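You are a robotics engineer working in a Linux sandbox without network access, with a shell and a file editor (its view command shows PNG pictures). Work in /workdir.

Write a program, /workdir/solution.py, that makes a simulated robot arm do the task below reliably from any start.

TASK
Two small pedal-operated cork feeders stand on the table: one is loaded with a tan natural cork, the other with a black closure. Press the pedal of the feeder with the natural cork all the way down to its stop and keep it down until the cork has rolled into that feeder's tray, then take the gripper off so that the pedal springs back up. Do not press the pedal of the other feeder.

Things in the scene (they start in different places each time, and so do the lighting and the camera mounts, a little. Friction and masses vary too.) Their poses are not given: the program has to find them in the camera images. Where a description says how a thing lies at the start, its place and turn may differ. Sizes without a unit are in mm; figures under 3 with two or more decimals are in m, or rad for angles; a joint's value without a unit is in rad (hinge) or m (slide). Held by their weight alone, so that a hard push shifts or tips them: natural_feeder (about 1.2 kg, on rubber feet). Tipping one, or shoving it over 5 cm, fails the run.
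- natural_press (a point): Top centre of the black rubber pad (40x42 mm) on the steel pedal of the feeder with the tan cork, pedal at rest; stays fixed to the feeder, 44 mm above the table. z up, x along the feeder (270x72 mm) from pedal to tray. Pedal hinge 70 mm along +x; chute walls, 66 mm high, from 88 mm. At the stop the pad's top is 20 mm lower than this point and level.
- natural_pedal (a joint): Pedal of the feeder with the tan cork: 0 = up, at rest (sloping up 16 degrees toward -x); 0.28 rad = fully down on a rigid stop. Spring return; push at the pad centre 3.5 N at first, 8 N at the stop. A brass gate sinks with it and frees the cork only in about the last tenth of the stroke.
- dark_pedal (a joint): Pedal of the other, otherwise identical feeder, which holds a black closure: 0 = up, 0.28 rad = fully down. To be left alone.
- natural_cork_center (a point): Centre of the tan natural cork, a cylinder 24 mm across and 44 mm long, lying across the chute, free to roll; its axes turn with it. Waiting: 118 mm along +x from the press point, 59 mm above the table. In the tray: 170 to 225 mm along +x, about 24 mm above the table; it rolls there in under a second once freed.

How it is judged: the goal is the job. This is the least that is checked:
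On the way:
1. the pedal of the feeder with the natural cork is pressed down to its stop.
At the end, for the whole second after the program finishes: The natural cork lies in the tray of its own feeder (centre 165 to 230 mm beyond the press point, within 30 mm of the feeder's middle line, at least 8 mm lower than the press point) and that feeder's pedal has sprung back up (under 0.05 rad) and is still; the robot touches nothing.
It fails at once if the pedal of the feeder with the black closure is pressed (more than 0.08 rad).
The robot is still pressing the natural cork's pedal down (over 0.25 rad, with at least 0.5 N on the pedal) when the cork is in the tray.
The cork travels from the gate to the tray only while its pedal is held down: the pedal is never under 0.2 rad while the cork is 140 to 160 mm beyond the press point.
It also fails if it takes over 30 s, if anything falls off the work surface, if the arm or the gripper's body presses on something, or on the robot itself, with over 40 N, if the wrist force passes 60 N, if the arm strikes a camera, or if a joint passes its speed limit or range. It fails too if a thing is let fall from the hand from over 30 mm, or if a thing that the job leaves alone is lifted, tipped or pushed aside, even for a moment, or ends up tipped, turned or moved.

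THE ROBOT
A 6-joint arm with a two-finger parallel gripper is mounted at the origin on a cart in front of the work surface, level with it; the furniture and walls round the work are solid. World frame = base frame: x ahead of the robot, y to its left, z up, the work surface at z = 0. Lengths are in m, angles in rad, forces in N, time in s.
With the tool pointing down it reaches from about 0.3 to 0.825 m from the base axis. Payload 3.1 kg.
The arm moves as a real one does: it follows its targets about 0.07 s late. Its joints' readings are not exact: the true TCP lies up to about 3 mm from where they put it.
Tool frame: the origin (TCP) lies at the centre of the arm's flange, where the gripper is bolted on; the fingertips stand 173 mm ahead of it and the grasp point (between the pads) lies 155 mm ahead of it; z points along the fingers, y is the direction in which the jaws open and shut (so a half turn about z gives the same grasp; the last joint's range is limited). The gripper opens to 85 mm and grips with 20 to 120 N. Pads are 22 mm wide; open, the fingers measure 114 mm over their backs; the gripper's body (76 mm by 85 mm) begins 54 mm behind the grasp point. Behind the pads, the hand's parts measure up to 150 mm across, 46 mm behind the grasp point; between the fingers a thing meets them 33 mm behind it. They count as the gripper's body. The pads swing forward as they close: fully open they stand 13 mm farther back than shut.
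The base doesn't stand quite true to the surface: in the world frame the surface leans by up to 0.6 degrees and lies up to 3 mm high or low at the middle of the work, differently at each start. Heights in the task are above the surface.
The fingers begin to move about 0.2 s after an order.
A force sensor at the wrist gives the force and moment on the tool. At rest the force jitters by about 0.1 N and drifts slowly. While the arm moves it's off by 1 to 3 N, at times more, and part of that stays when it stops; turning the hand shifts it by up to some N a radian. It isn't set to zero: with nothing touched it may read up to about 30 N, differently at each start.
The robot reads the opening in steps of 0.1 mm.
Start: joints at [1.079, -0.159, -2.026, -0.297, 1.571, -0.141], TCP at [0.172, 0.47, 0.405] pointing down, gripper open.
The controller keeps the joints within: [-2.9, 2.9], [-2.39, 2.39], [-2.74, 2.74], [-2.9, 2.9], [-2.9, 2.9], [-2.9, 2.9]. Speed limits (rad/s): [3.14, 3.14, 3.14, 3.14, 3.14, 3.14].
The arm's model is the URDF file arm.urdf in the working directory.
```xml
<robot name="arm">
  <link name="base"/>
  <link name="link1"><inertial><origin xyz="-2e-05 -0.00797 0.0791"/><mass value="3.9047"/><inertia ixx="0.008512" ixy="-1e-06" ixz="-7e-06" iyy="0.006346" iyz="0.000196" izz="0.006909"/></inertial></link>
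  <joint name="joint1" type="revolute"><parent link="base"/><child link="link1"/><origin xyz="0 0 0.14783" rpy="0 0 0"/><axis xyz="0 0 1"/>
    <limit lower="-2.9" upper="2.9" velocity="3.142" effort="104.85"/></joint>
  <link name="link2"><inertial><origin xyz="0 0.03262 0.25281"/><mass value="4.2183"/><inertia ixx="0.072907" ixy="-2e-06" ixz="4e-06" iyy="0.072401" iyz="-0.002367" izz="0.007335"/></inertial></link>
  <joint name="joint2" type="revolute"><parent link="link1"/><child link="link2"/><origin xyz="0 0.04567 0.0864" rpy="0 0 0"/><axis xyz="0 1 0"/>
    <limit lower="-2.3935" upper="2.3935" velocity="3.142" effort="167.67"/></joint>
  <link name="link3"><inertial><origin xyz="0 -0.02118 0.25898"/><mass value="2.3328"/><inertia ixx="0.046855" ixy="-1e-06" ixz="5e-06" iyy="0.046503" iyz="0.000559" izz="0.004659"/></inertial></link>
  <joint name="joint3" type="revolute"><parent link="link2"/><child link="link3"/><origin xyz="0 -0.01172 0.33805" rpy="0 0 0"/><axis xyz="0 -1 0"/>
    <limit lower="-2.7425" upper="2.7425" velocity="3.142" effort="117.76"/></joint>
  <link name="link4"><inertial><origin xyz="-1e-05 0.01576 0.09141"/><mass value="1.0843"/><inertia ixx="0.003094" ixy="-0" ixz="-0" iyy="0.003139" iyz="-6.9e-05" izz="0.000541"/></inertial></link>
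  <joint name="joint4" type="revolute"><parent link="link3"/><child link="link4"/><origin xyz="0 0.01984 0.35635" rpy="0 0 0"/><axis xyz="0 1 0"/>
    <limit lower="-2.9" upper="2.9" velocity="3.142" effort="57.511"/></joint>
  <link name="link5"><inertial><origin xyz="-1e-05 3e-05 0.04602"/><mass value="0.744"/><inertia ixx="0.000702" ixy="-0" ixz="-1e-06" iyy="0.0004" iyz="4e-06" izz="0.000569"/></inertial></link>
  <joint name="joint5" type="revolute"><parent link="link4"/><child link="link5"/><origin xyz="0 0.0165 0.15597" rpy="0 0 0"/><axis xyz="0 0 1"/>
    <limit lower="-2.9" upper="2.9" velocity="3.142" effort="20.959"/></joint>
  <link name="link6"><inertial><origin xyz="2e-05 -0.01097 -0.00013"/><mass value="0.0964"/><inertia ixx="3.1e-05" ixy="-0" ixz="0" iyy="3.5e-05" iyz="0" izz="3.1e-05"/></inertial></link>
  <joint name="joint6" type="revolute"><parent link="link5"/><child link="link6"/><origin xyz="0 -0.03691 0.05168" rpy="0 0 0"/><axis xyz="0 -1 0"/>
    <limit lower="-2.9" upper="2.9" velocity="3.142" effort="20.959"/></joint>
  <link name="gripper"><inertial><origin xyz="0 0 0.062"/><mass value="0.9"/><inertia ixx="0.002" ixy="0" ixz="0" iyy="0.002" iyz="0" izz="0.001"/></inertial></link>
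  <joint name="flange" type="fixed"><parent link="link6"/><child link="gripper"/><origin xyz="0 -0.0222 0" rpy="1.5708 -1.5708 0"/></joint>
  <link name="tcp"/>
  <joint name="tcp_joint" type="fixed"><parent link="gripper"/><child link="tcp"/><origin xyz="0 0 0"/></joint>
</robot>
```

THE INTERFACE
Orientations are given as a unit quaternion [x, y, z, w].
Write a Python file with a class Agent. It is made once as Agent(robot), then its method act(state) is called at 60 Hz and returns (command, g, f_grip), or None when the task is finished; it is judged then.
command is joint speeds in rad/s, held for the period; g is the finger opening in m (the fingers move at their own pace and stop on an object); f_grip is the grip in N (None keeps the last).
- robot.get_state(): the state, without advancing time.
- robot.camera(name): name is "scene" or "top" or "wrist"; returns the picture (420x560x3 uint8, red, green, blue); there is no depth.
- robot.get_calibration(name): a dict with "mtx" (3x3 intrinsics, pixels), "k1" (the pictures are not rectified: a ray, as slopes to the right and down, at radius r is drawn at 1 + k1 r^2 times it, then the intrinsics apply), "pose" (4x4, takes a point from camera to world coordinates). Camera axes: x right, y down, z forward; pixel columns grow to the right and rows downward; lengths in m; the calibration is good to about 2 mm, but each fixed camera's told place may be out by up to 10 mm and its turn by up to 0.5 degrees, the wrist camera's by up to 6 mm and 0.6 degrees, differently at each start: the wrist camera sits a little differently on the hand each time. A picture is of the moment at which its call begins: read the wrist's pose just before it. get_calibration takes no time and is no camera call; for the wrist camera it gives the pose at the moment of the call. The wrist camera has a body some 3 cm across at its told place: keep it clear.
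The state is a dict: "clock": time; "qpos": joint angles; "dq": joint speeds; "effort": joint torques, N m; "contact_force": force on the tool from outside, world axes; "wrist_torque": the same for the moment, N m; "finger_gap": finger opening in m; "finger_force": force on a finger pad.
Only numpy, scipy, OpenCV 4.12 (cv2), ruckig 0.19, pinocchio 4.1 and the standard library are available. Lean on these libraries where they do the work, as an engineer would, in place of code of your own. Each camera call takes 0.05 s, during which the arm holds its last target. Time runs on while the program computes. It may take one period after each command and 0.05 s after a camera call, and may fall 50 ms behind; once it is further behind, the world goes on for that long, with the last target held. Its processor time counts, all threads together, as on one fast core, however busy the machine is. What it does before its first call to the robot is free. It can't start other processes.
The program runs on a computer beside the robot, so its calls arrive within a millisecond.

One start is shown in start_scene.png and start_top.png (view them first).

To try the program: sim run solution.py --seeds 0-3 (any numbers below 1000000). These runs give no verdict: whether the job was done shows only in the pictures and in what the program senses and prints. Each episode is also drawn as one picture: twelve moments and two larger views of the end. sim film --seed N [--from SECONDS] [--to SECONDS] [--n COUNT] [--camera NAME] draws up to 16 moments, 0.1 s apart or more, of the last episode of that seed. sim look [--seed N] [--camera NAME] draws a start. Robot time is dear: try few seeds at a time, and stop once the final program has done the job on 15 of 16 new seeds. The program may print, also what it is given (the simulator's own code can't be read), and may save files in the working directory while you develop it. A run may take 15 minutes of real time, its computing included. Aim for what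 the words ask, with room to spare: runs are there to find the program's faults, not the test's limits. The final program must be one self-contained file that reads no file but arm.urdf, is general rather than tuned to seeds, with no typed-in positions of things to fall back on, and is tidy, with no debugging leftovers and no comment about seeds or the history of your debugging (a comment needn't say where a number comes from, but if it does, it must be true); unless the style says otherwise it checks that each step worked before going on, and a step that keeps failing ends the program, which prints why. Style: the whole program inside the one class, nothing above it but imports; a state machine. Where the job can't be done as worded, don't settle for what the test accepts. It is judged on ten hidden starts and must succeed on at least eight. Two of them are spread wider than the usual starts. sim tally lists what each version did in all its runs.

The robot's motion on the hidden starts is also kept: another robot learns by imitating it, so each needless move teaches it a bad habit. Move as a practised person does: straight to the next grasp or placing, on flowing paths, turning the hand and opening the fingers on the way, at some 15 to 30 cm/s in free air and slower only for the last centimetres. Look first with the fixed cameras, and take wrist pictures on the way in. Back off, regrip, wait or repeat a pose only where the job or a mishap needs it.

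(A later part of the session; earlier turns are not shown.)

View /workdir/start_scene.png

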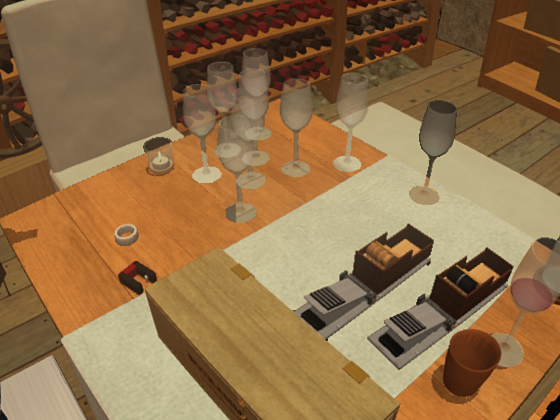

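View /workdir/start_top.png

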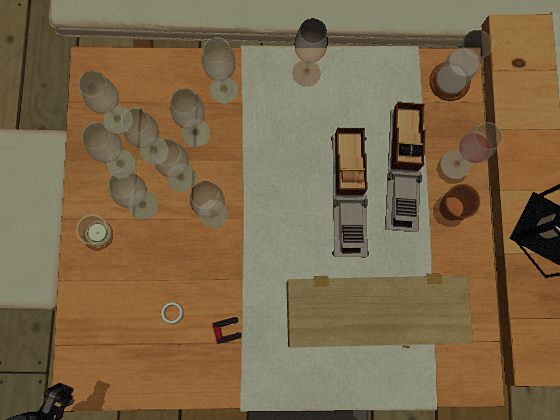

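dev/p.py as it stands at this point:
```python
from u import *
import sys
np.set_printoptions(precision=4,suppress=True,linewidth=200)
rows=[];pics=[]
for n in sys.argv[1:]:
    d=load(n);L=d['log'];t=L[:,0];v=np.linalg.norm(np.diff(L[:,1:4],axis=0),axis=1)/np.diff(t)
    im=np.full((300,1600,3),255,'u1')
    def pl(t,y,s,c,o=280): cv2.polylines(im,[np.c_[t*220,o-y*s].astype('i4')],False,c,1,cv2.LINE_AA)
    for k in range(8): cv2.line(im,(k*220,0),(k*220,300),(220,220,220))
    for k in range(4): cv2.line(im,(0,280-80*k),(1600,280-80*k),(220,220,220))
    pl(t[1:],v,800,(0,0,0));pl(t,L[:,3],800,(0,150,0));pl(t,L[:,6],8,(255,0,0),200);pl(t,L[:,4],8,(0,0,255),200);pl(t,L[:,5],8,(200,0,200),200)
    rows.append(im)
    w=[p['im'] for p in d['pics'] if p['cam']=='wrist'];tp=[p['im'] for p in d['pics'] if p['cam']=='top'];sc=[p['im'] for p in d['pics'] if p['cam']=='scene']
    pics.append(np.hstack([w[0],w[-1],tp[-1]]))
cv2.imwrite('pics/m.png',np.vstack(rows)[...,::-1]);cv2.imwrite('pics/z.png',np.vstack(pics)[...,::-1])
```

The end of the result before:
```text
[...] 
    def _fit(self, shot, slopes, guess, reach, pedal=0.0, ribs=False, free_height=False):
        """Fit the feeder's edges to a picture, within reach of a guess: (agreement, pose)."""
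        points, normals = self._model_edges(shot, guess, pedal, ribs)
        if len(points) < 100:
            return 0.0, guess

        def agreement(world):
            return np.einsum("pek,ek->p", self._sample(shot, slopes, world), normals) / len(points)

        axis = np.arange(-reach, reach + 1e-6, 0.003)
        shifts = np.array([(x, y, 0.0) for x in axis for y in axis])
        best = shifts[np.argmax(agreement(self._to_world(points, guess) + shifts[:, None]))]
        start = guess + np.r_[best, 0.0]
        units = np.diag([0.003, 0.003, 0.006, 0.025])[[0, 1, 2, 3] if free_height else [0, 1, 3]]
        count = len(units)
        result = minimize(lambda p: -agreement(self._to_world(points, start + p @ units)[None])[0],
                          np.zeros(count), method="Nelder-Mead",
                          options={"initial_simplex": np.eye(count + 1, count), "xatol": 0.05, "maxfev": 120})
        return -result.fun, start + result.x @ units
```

```bash
cd /workdir; sim run solution.py --seeds 200-203; sim run solution.py --seeds 204-207
cat > dev/m.py <<'E'
import cv2,glob,sys,numpy as np,os
ims=[]
for s in range(int(sys.argv[1]),int(sys.argv[2])+1):
    im=cv2.imread(max(glob.glob(f'pics/film_*_{s}.png'),key=os.path.getmtime))
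    a=np.hstack([cv2.resize(im[675:,:600],(480,360)),im[700:1060,760:1180]]);cv2.putText(a,str(s),(400,30),0,1,(0,255,255),2);ims.append(a)
cv2.imwrite('pics/m.png',np.vstack([np.hstack(ims[i:i+2]) for i in range(0,len(ims),2)]))
E
python dev/m.py 200 207
```

View /workdir/pics/m.png

```text
seed 200: ran (7.04 s, 0.21 s of it while the program computed)
  peaks (forces smoothed over 0.04 s; joint_speed as a share of its limit): {'wrist_N': 21.14, 'joint_speed': 0.57}
  printed:
    Done: the natural cork is in its tray and the pedal is back up.
seed 201: ran (7.17 s, 0.2 s of it while the program computed)
  peaks (forces smoothed over 0.04 s; joint_speed as a share of its limit): {'wrist_N': 20.0, 'joint_speed': 0.47}
  printed:
    Done: the natural cork is in its tray and the pedal is back up.
seed 202: ran (7.16 s, 0.19 s of it while the program computed)
  peaks (forces smoothed over 0.04 s; joint_speed as a share of its limit): {'wrist_N': 20.02, 'joint_speed': 0.46}
  printed:
    Done: the natural cork is in its tray and the pedal is back up.
seed 203: ran (7.06 s, 0.24 s of it while the program computed)
  peaks (forces smoothed over 0.04 s; joint_speed as a share of its limit): {'wrist_N': 21.43, 'joint_speed': 0.56}
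  printed:
    Done: the natural cork is in its tray and the pedal is back up.
seed 200 drawn, picture: /workdir/pics/film_31_200.png
seed 201 drawn, picture: /workdir/pics/film_31_201.png
seed 202 drawn, picture: /workdir/pics/film_31_202.png
seed 203 drawn, picture: /workdir/pics/film_31_203.png
4 run
seed 204: ran (6.97 s, 0.21 s of it while the program computed)
  peaks (forces smoothed over 0.04 s; joint_speed as a share of its limit): {'wrist_N': 23.14, 'joint_speed': 0.56}
  printed:
    Done: the natural cork is in its tray and the pedal is back up.
seed 205: ran (7.32 s, 0.18 s of it while the program computed)
  peaks (forces smoothed over 0.04 s; joint_speed as a share of its limit): {'wrist_N': 20.41, 'joint_speed': 0.47}
  printed:
    Done: the natural cork is in its tray and the pedal is back up.
seed 206: ran (7.12 s, 0.2 s of it while the program computed)
  peaks (forces smoothed over 0.04 s; joint_speed as a share of its limit): {'wrist_N': 21.2, 'joint_speed': 0.56}
  printed:
    Done: the natural cork is in its tray and the pedal is back up.
seed 207: ran (7.41 s, 0.19 s of it while the program computed)
  peaks (forces smoothed over 0.04 s; joint_speed as a share of its limit): {'wrist_N': 20.37, 'joint_speed': 0.41}
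  printed:
    Done: the natural cork is in its tray and the pedal is back up.
seed 204 drawn, picture: /workdir/pics/film_35_204.png
seed 205 drawn, picture: /workdir/pics/film_35_205.png
seed 206 drawn, picture: /workdir/pics/film_35_206.png
seed 207 drawn, picture: /workdir/pics/film_35_207.png
4 run
```

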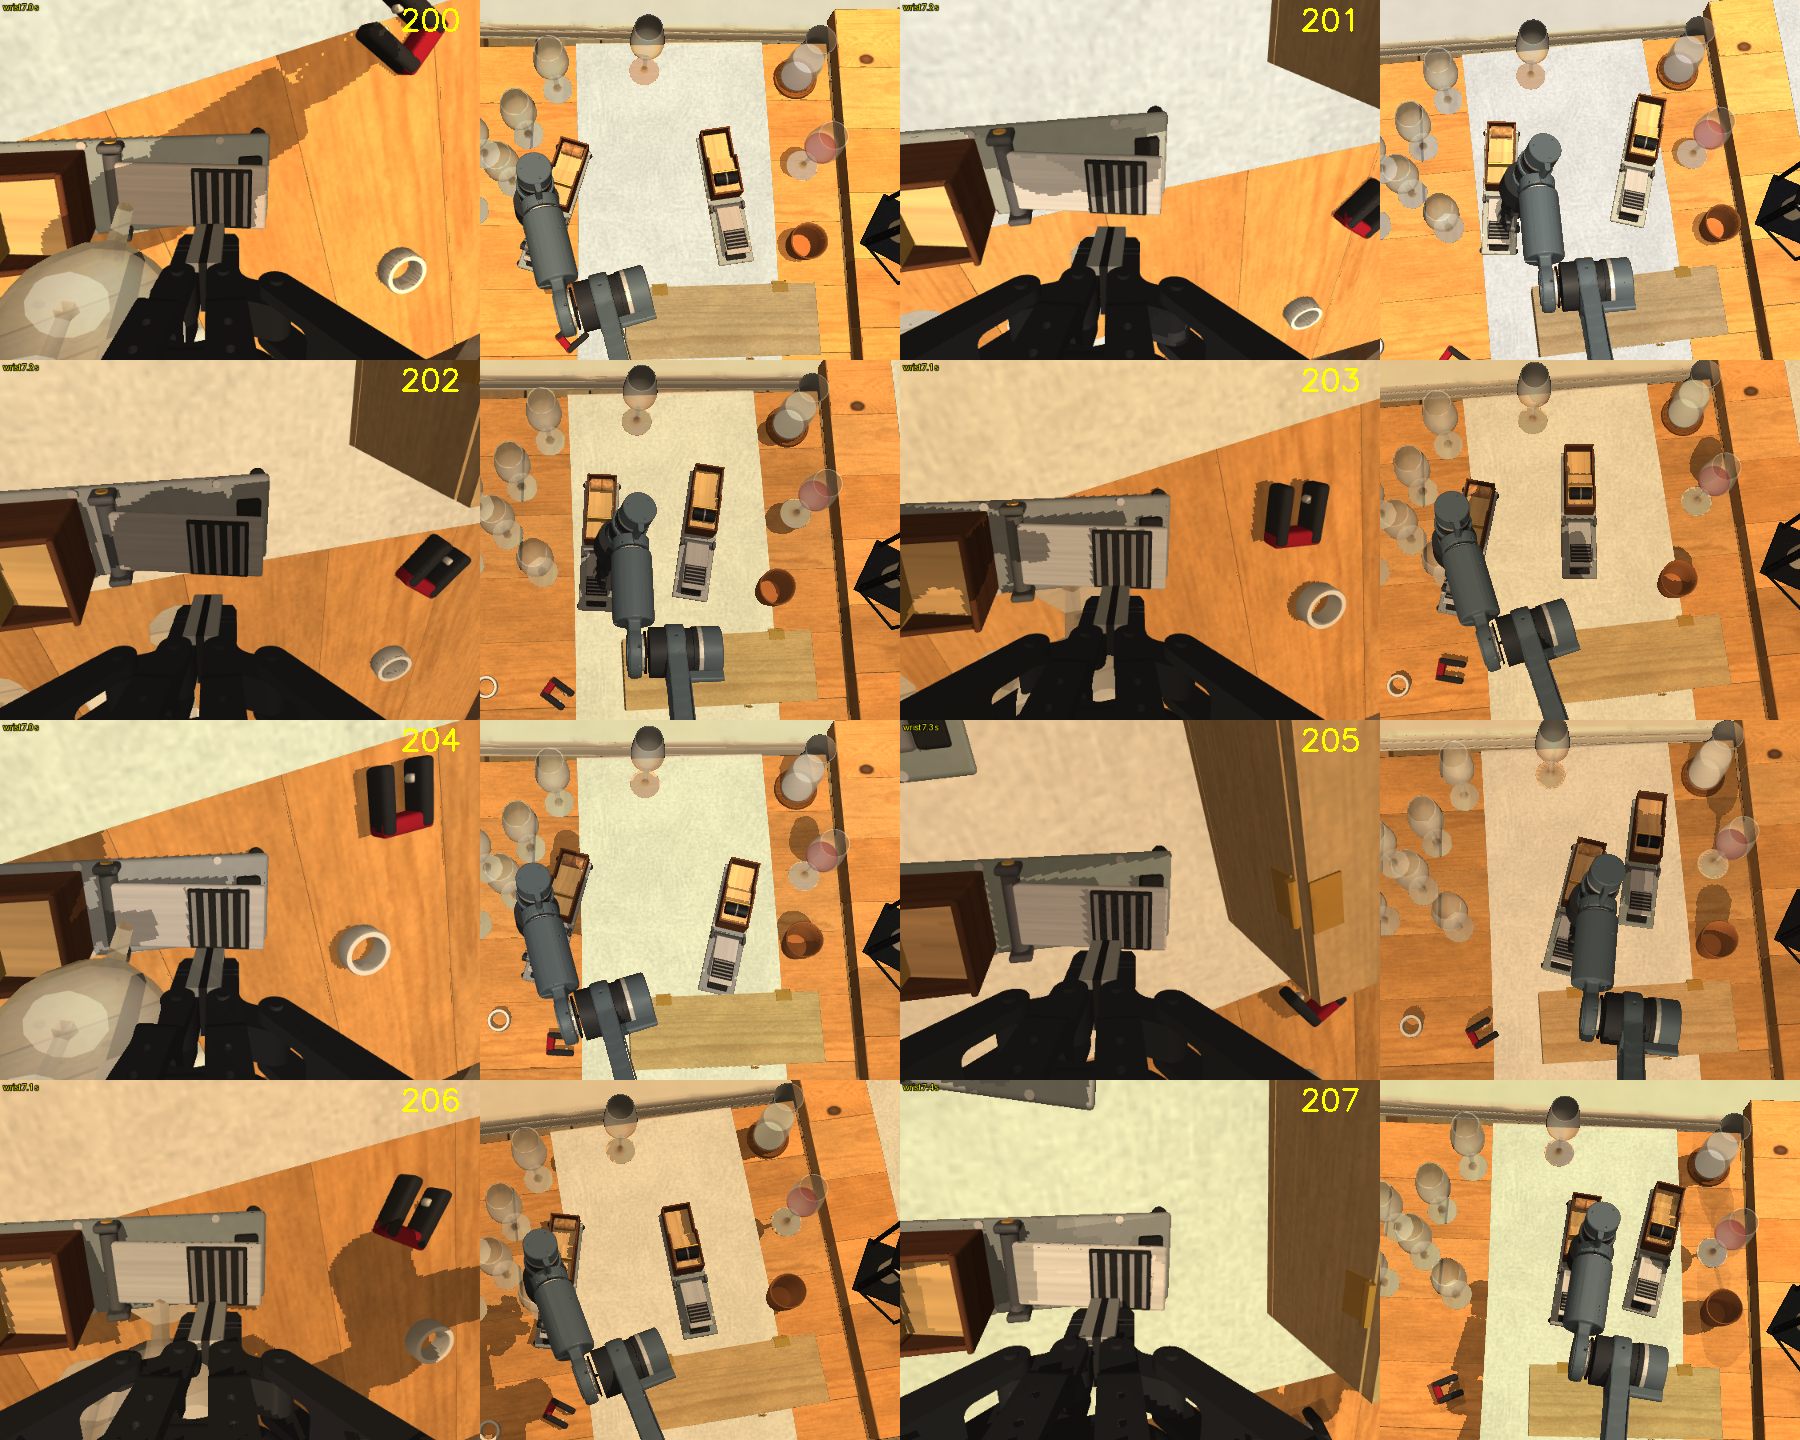

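```bash
cd /workdir; sim run solution.py --seeds 208-211; sim run solution.py --seeds 212-215; python dev/m.py 208 215
```

View /workdir/pics/m.png

```text
seed 208: ran (7.01 s, 0.21 s of it while the program computed)
  peaks (forces smoothed over 0.04 s; joint_speed as a share of its limit): {'wrist_N': 20.45, 'joint_speed': 0.48}
  printed:
    Done: the natural cork is in its tray and the pedal is back up.
seed 209: ran (7.56 s, 0.23 s of it while the program computed)
  peaks (forces smoothed over 0.04 s; joint_speed as a share of its limit): {'wrist_N': 20.38, 'joint_speed': 0.44}
  printed:
    Done: the natural cork is in its tray and the pedal is back up.
seed 210: ran (7.89 s, 0.21 s of it while the program computed)
  peaks (forces smoothed over 0.04 s; joint_speed as a share of its limit): {'wrist_N': 16.39, 'joint_speed': 0.25}
  printed:
    Done: the natural cork is in its tray and the pedal is back up.
seed 211: ran (7.31 s, 0.21 s of it while the program computed)
  peaks (forces smoothed over 0.04 s; joint_speed as a share of its limit): {'wrist_N': 20.31, 'joint_speed': 0.44}
  printed:
    Done: the natural cork is in its tray and the pedal is back up.
seed 208 drawn, picture: /workdir/pics/film_39_208.png
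seed 209 drawn, picture: /workdir/pics/film_39_209.png
seed 210 drawn, picture: /workdir/pics/film_39_210.png
seed 211 drawn, picture: /workdir/pics/film_39_211.png
4 run
seed 212: ran (7.76 s, 0.19 s of it while the program computed)
  peaks (forces smoothed over 0.04 s; joint_speed as a share of its limit): {'wrist_N': 18.21, 'joint_speed': 0.26}
  printed:
    Done: the natural cork is in its tray and the pedal is back up.
seed 213: ran (7.27 s, 0.18 s of it while the program computed)
  peaks (forces smoothed over 0.04 s; joint_speed as a share of its limit): {'wrist_N': 21.72, 'joint_speed': 0.44}
  printed:
    Done: the natural cork is in its tray and the pedal is back up.
seed 214: ran (7.12 s, 0.17 s of it while the program computed)
  peaks (forces smoothed over 0.04 s; joint_speed as a share of its limit): {'wrist_N': 21.04, 'joint_speed': 0.43}
  printed:
    Done: the natural cork is in its tray and the pedal is back up.
seed 215: ran (7.37 s, 0.23 s of it while the program computed)
  peaks (forces smoothed over 0.04 s; joint_speed as a share of its limit): {'wrist_N': 21.03, 'joint_speed': 0.4}
  printed:
    Done: the natural cork is in its tray and the pedal is back up.
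seed 212 drawn, picture: /workdir/pics/film_43_212.png
seed 213 drawn, picture: /workdir/pics/film_43_213.png
seed 214 drawn, picture: /workdir/pics/film_43_214.png
seed 215 drawn, picture: /workdir/pics/film_43_215.png
4 run
```

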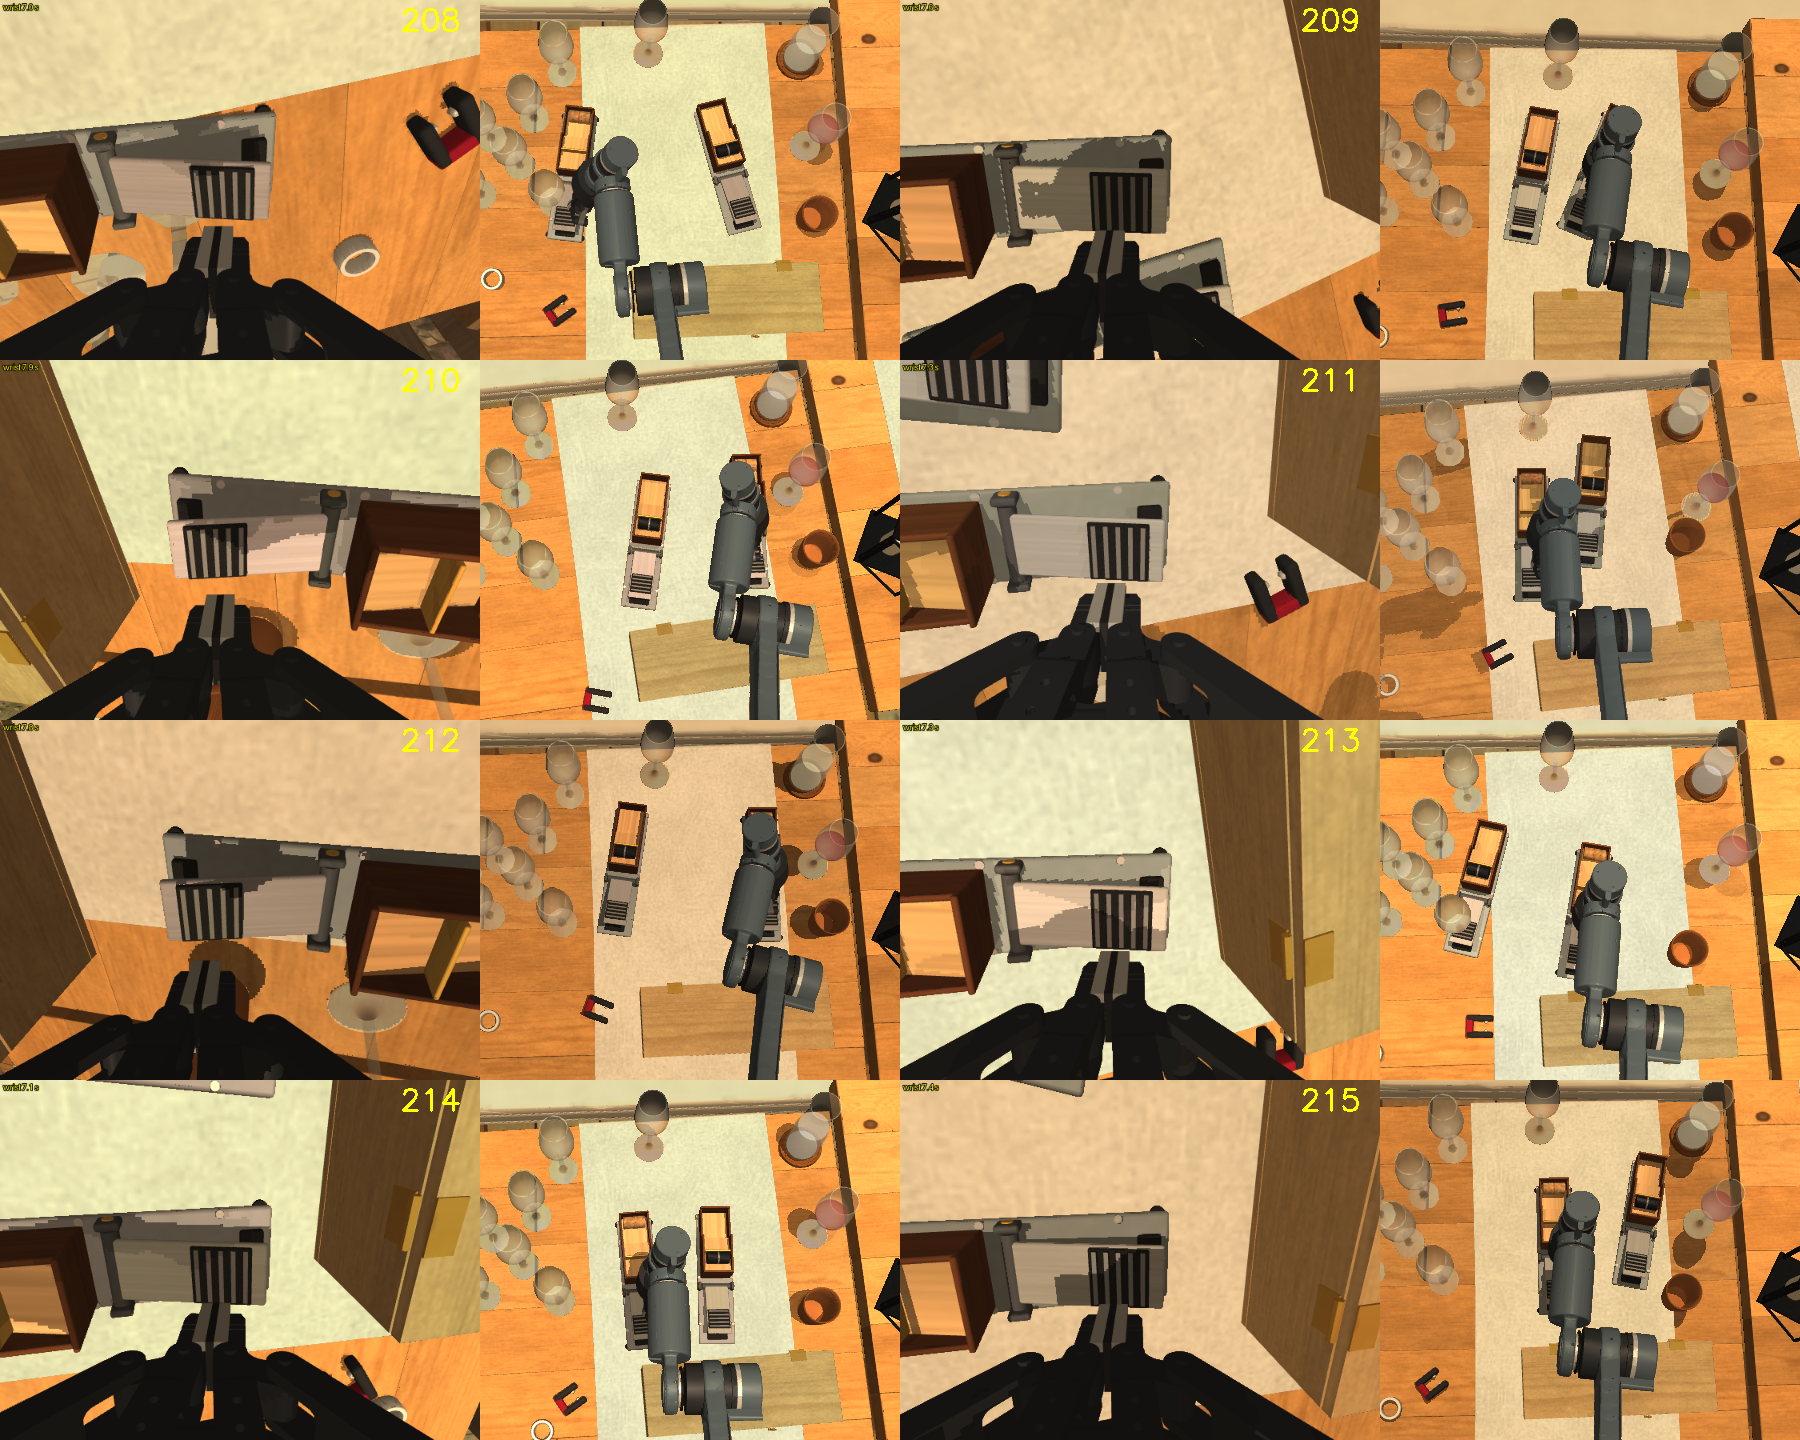

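```bash
cd /workdir; a=$(sim film --seed 209 --from 4.6 --to 7.5 --n 4 --camera scene | awk '{print $2}'); b=$(sim film --seed 212 --from 4.8 --to 7.7 --n 4 --camera scene| awk '{print $2}'); python -c "
import cv2,numpy as np
cv2.imwrite('pics/m.png',np.vstack([cv2.imread('$a'),cv2.imread('$b')]))"; sim tally
```

View /workdir/pics/m.png

```text
version 1, dev/cap.py: 2 runs, on seeds 0-1; peak wrist force 0 N, highest fall 0 mm, largest shift of a thing to be left alone 0 mm
version 2, dev/cap.py: 11 runs, on seeds 2-11,102; peak wrist force 0 N, highest fall 0 mm, largest shift of a thing to be left alone 0 mm
version 3, dev/probe.py: 1 runs, on seeds 1; peak wrist force 22 N, highest fall 7 mm, largest shift of a thing to be left alone 0 mm
version 4, dev/run.py: 2 runs, on seeds 2-3; peak wrist force 19 N, highest fall 11 mm, largest shift of a thing to be left alone 0 mm
version 5, dev/run.py: 3 runs, on seeds 8-9,11; peak wrist force 24 N, highest fall 11 mm, largest shift of a thing to be left alone 0 mm
version 6, dev/fault.py: 1 runs, on seeds 0; peak wrist force 21 N, highest fall 8 mm, largest shift of a thing to be left alone 0 mm
version 7, solution.py: 4 runs, on seeds 100-103; peak wrist force 22 N, highest fall 12 mm, largest shift of a thing to be left alone 0 mm
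version 8, dev/run.py: 3 runs, on seeds 2,9,102; peak wrist force 25 N, highest fall 11 mm, largest shift of a thing to be left alone 0 mm
version 9, solution.py as it stands: 16 runs, on seeds 200-215; peak wrist force 23 N, highest fall 13 mm, largest shift of a thing to be left alone 0 mm
```

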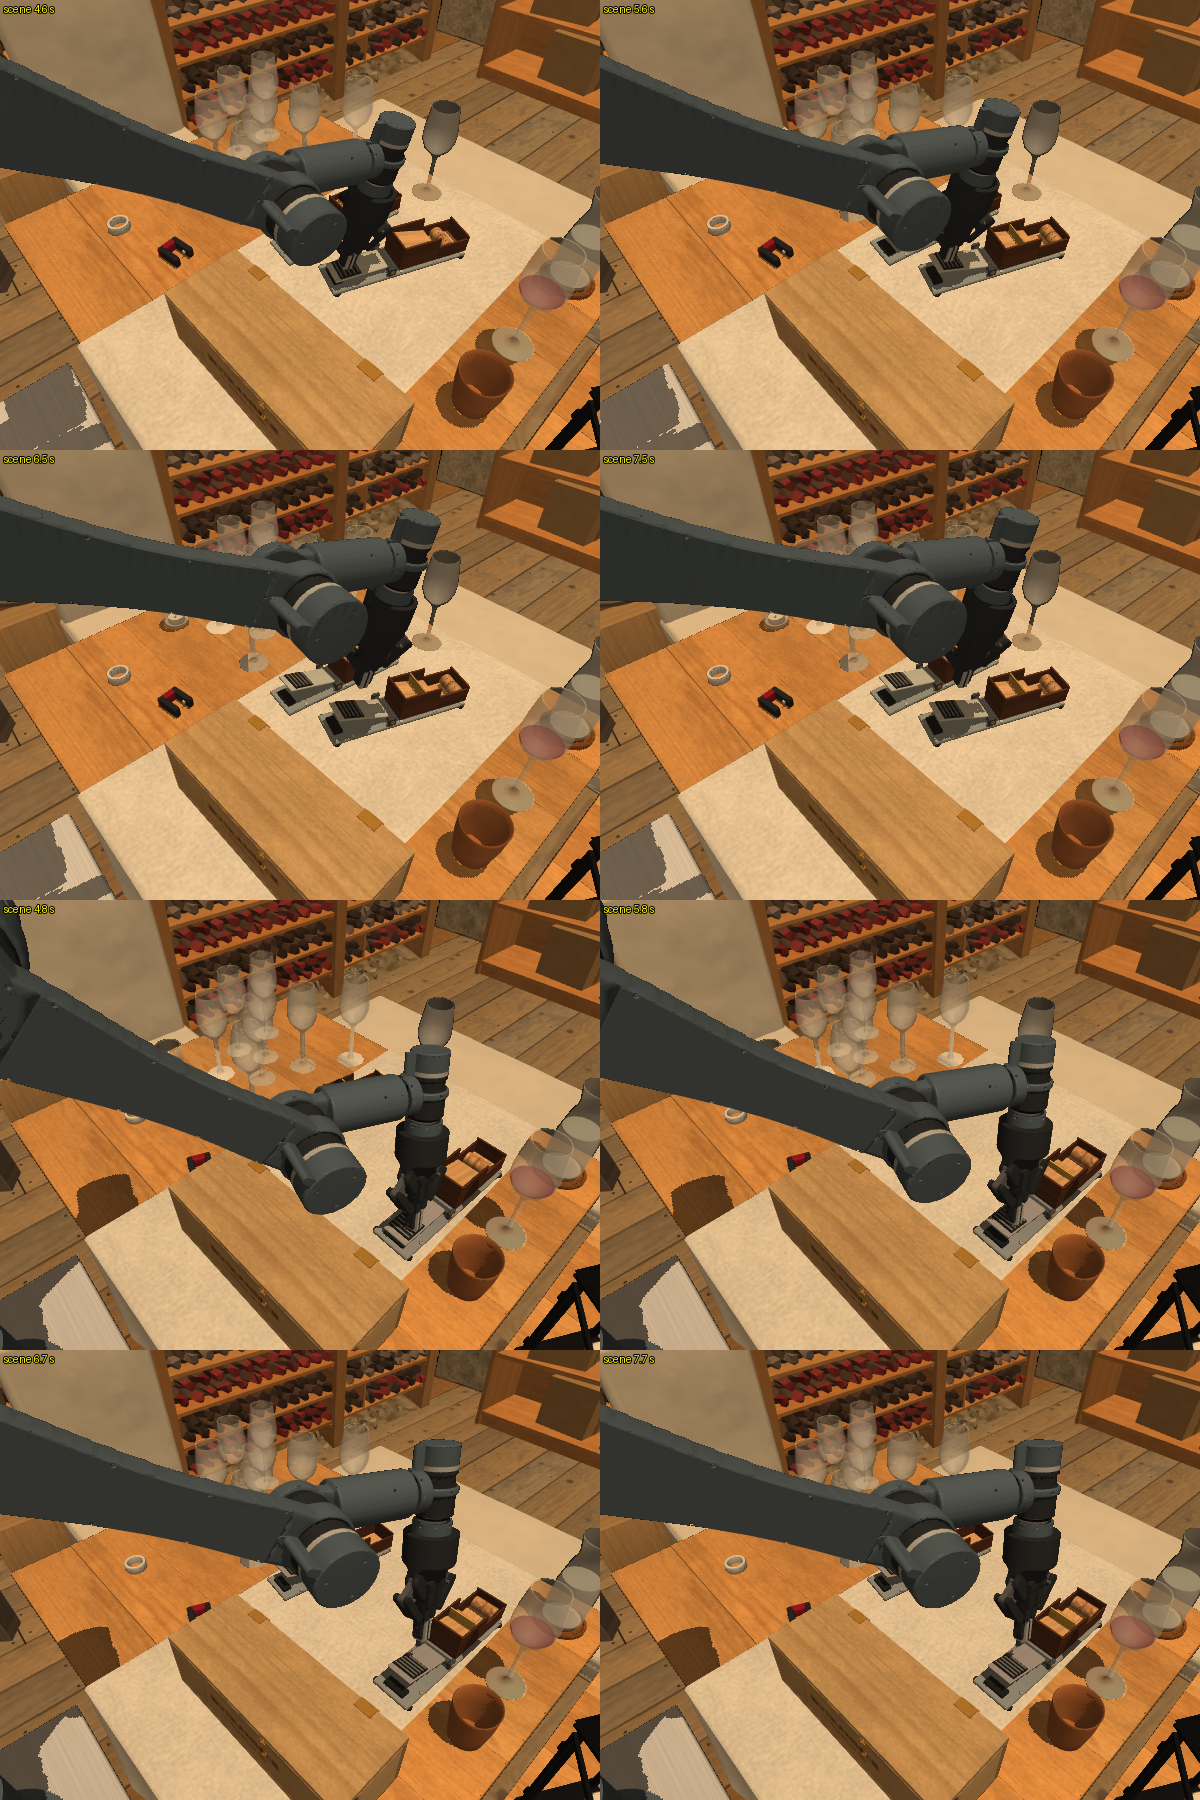

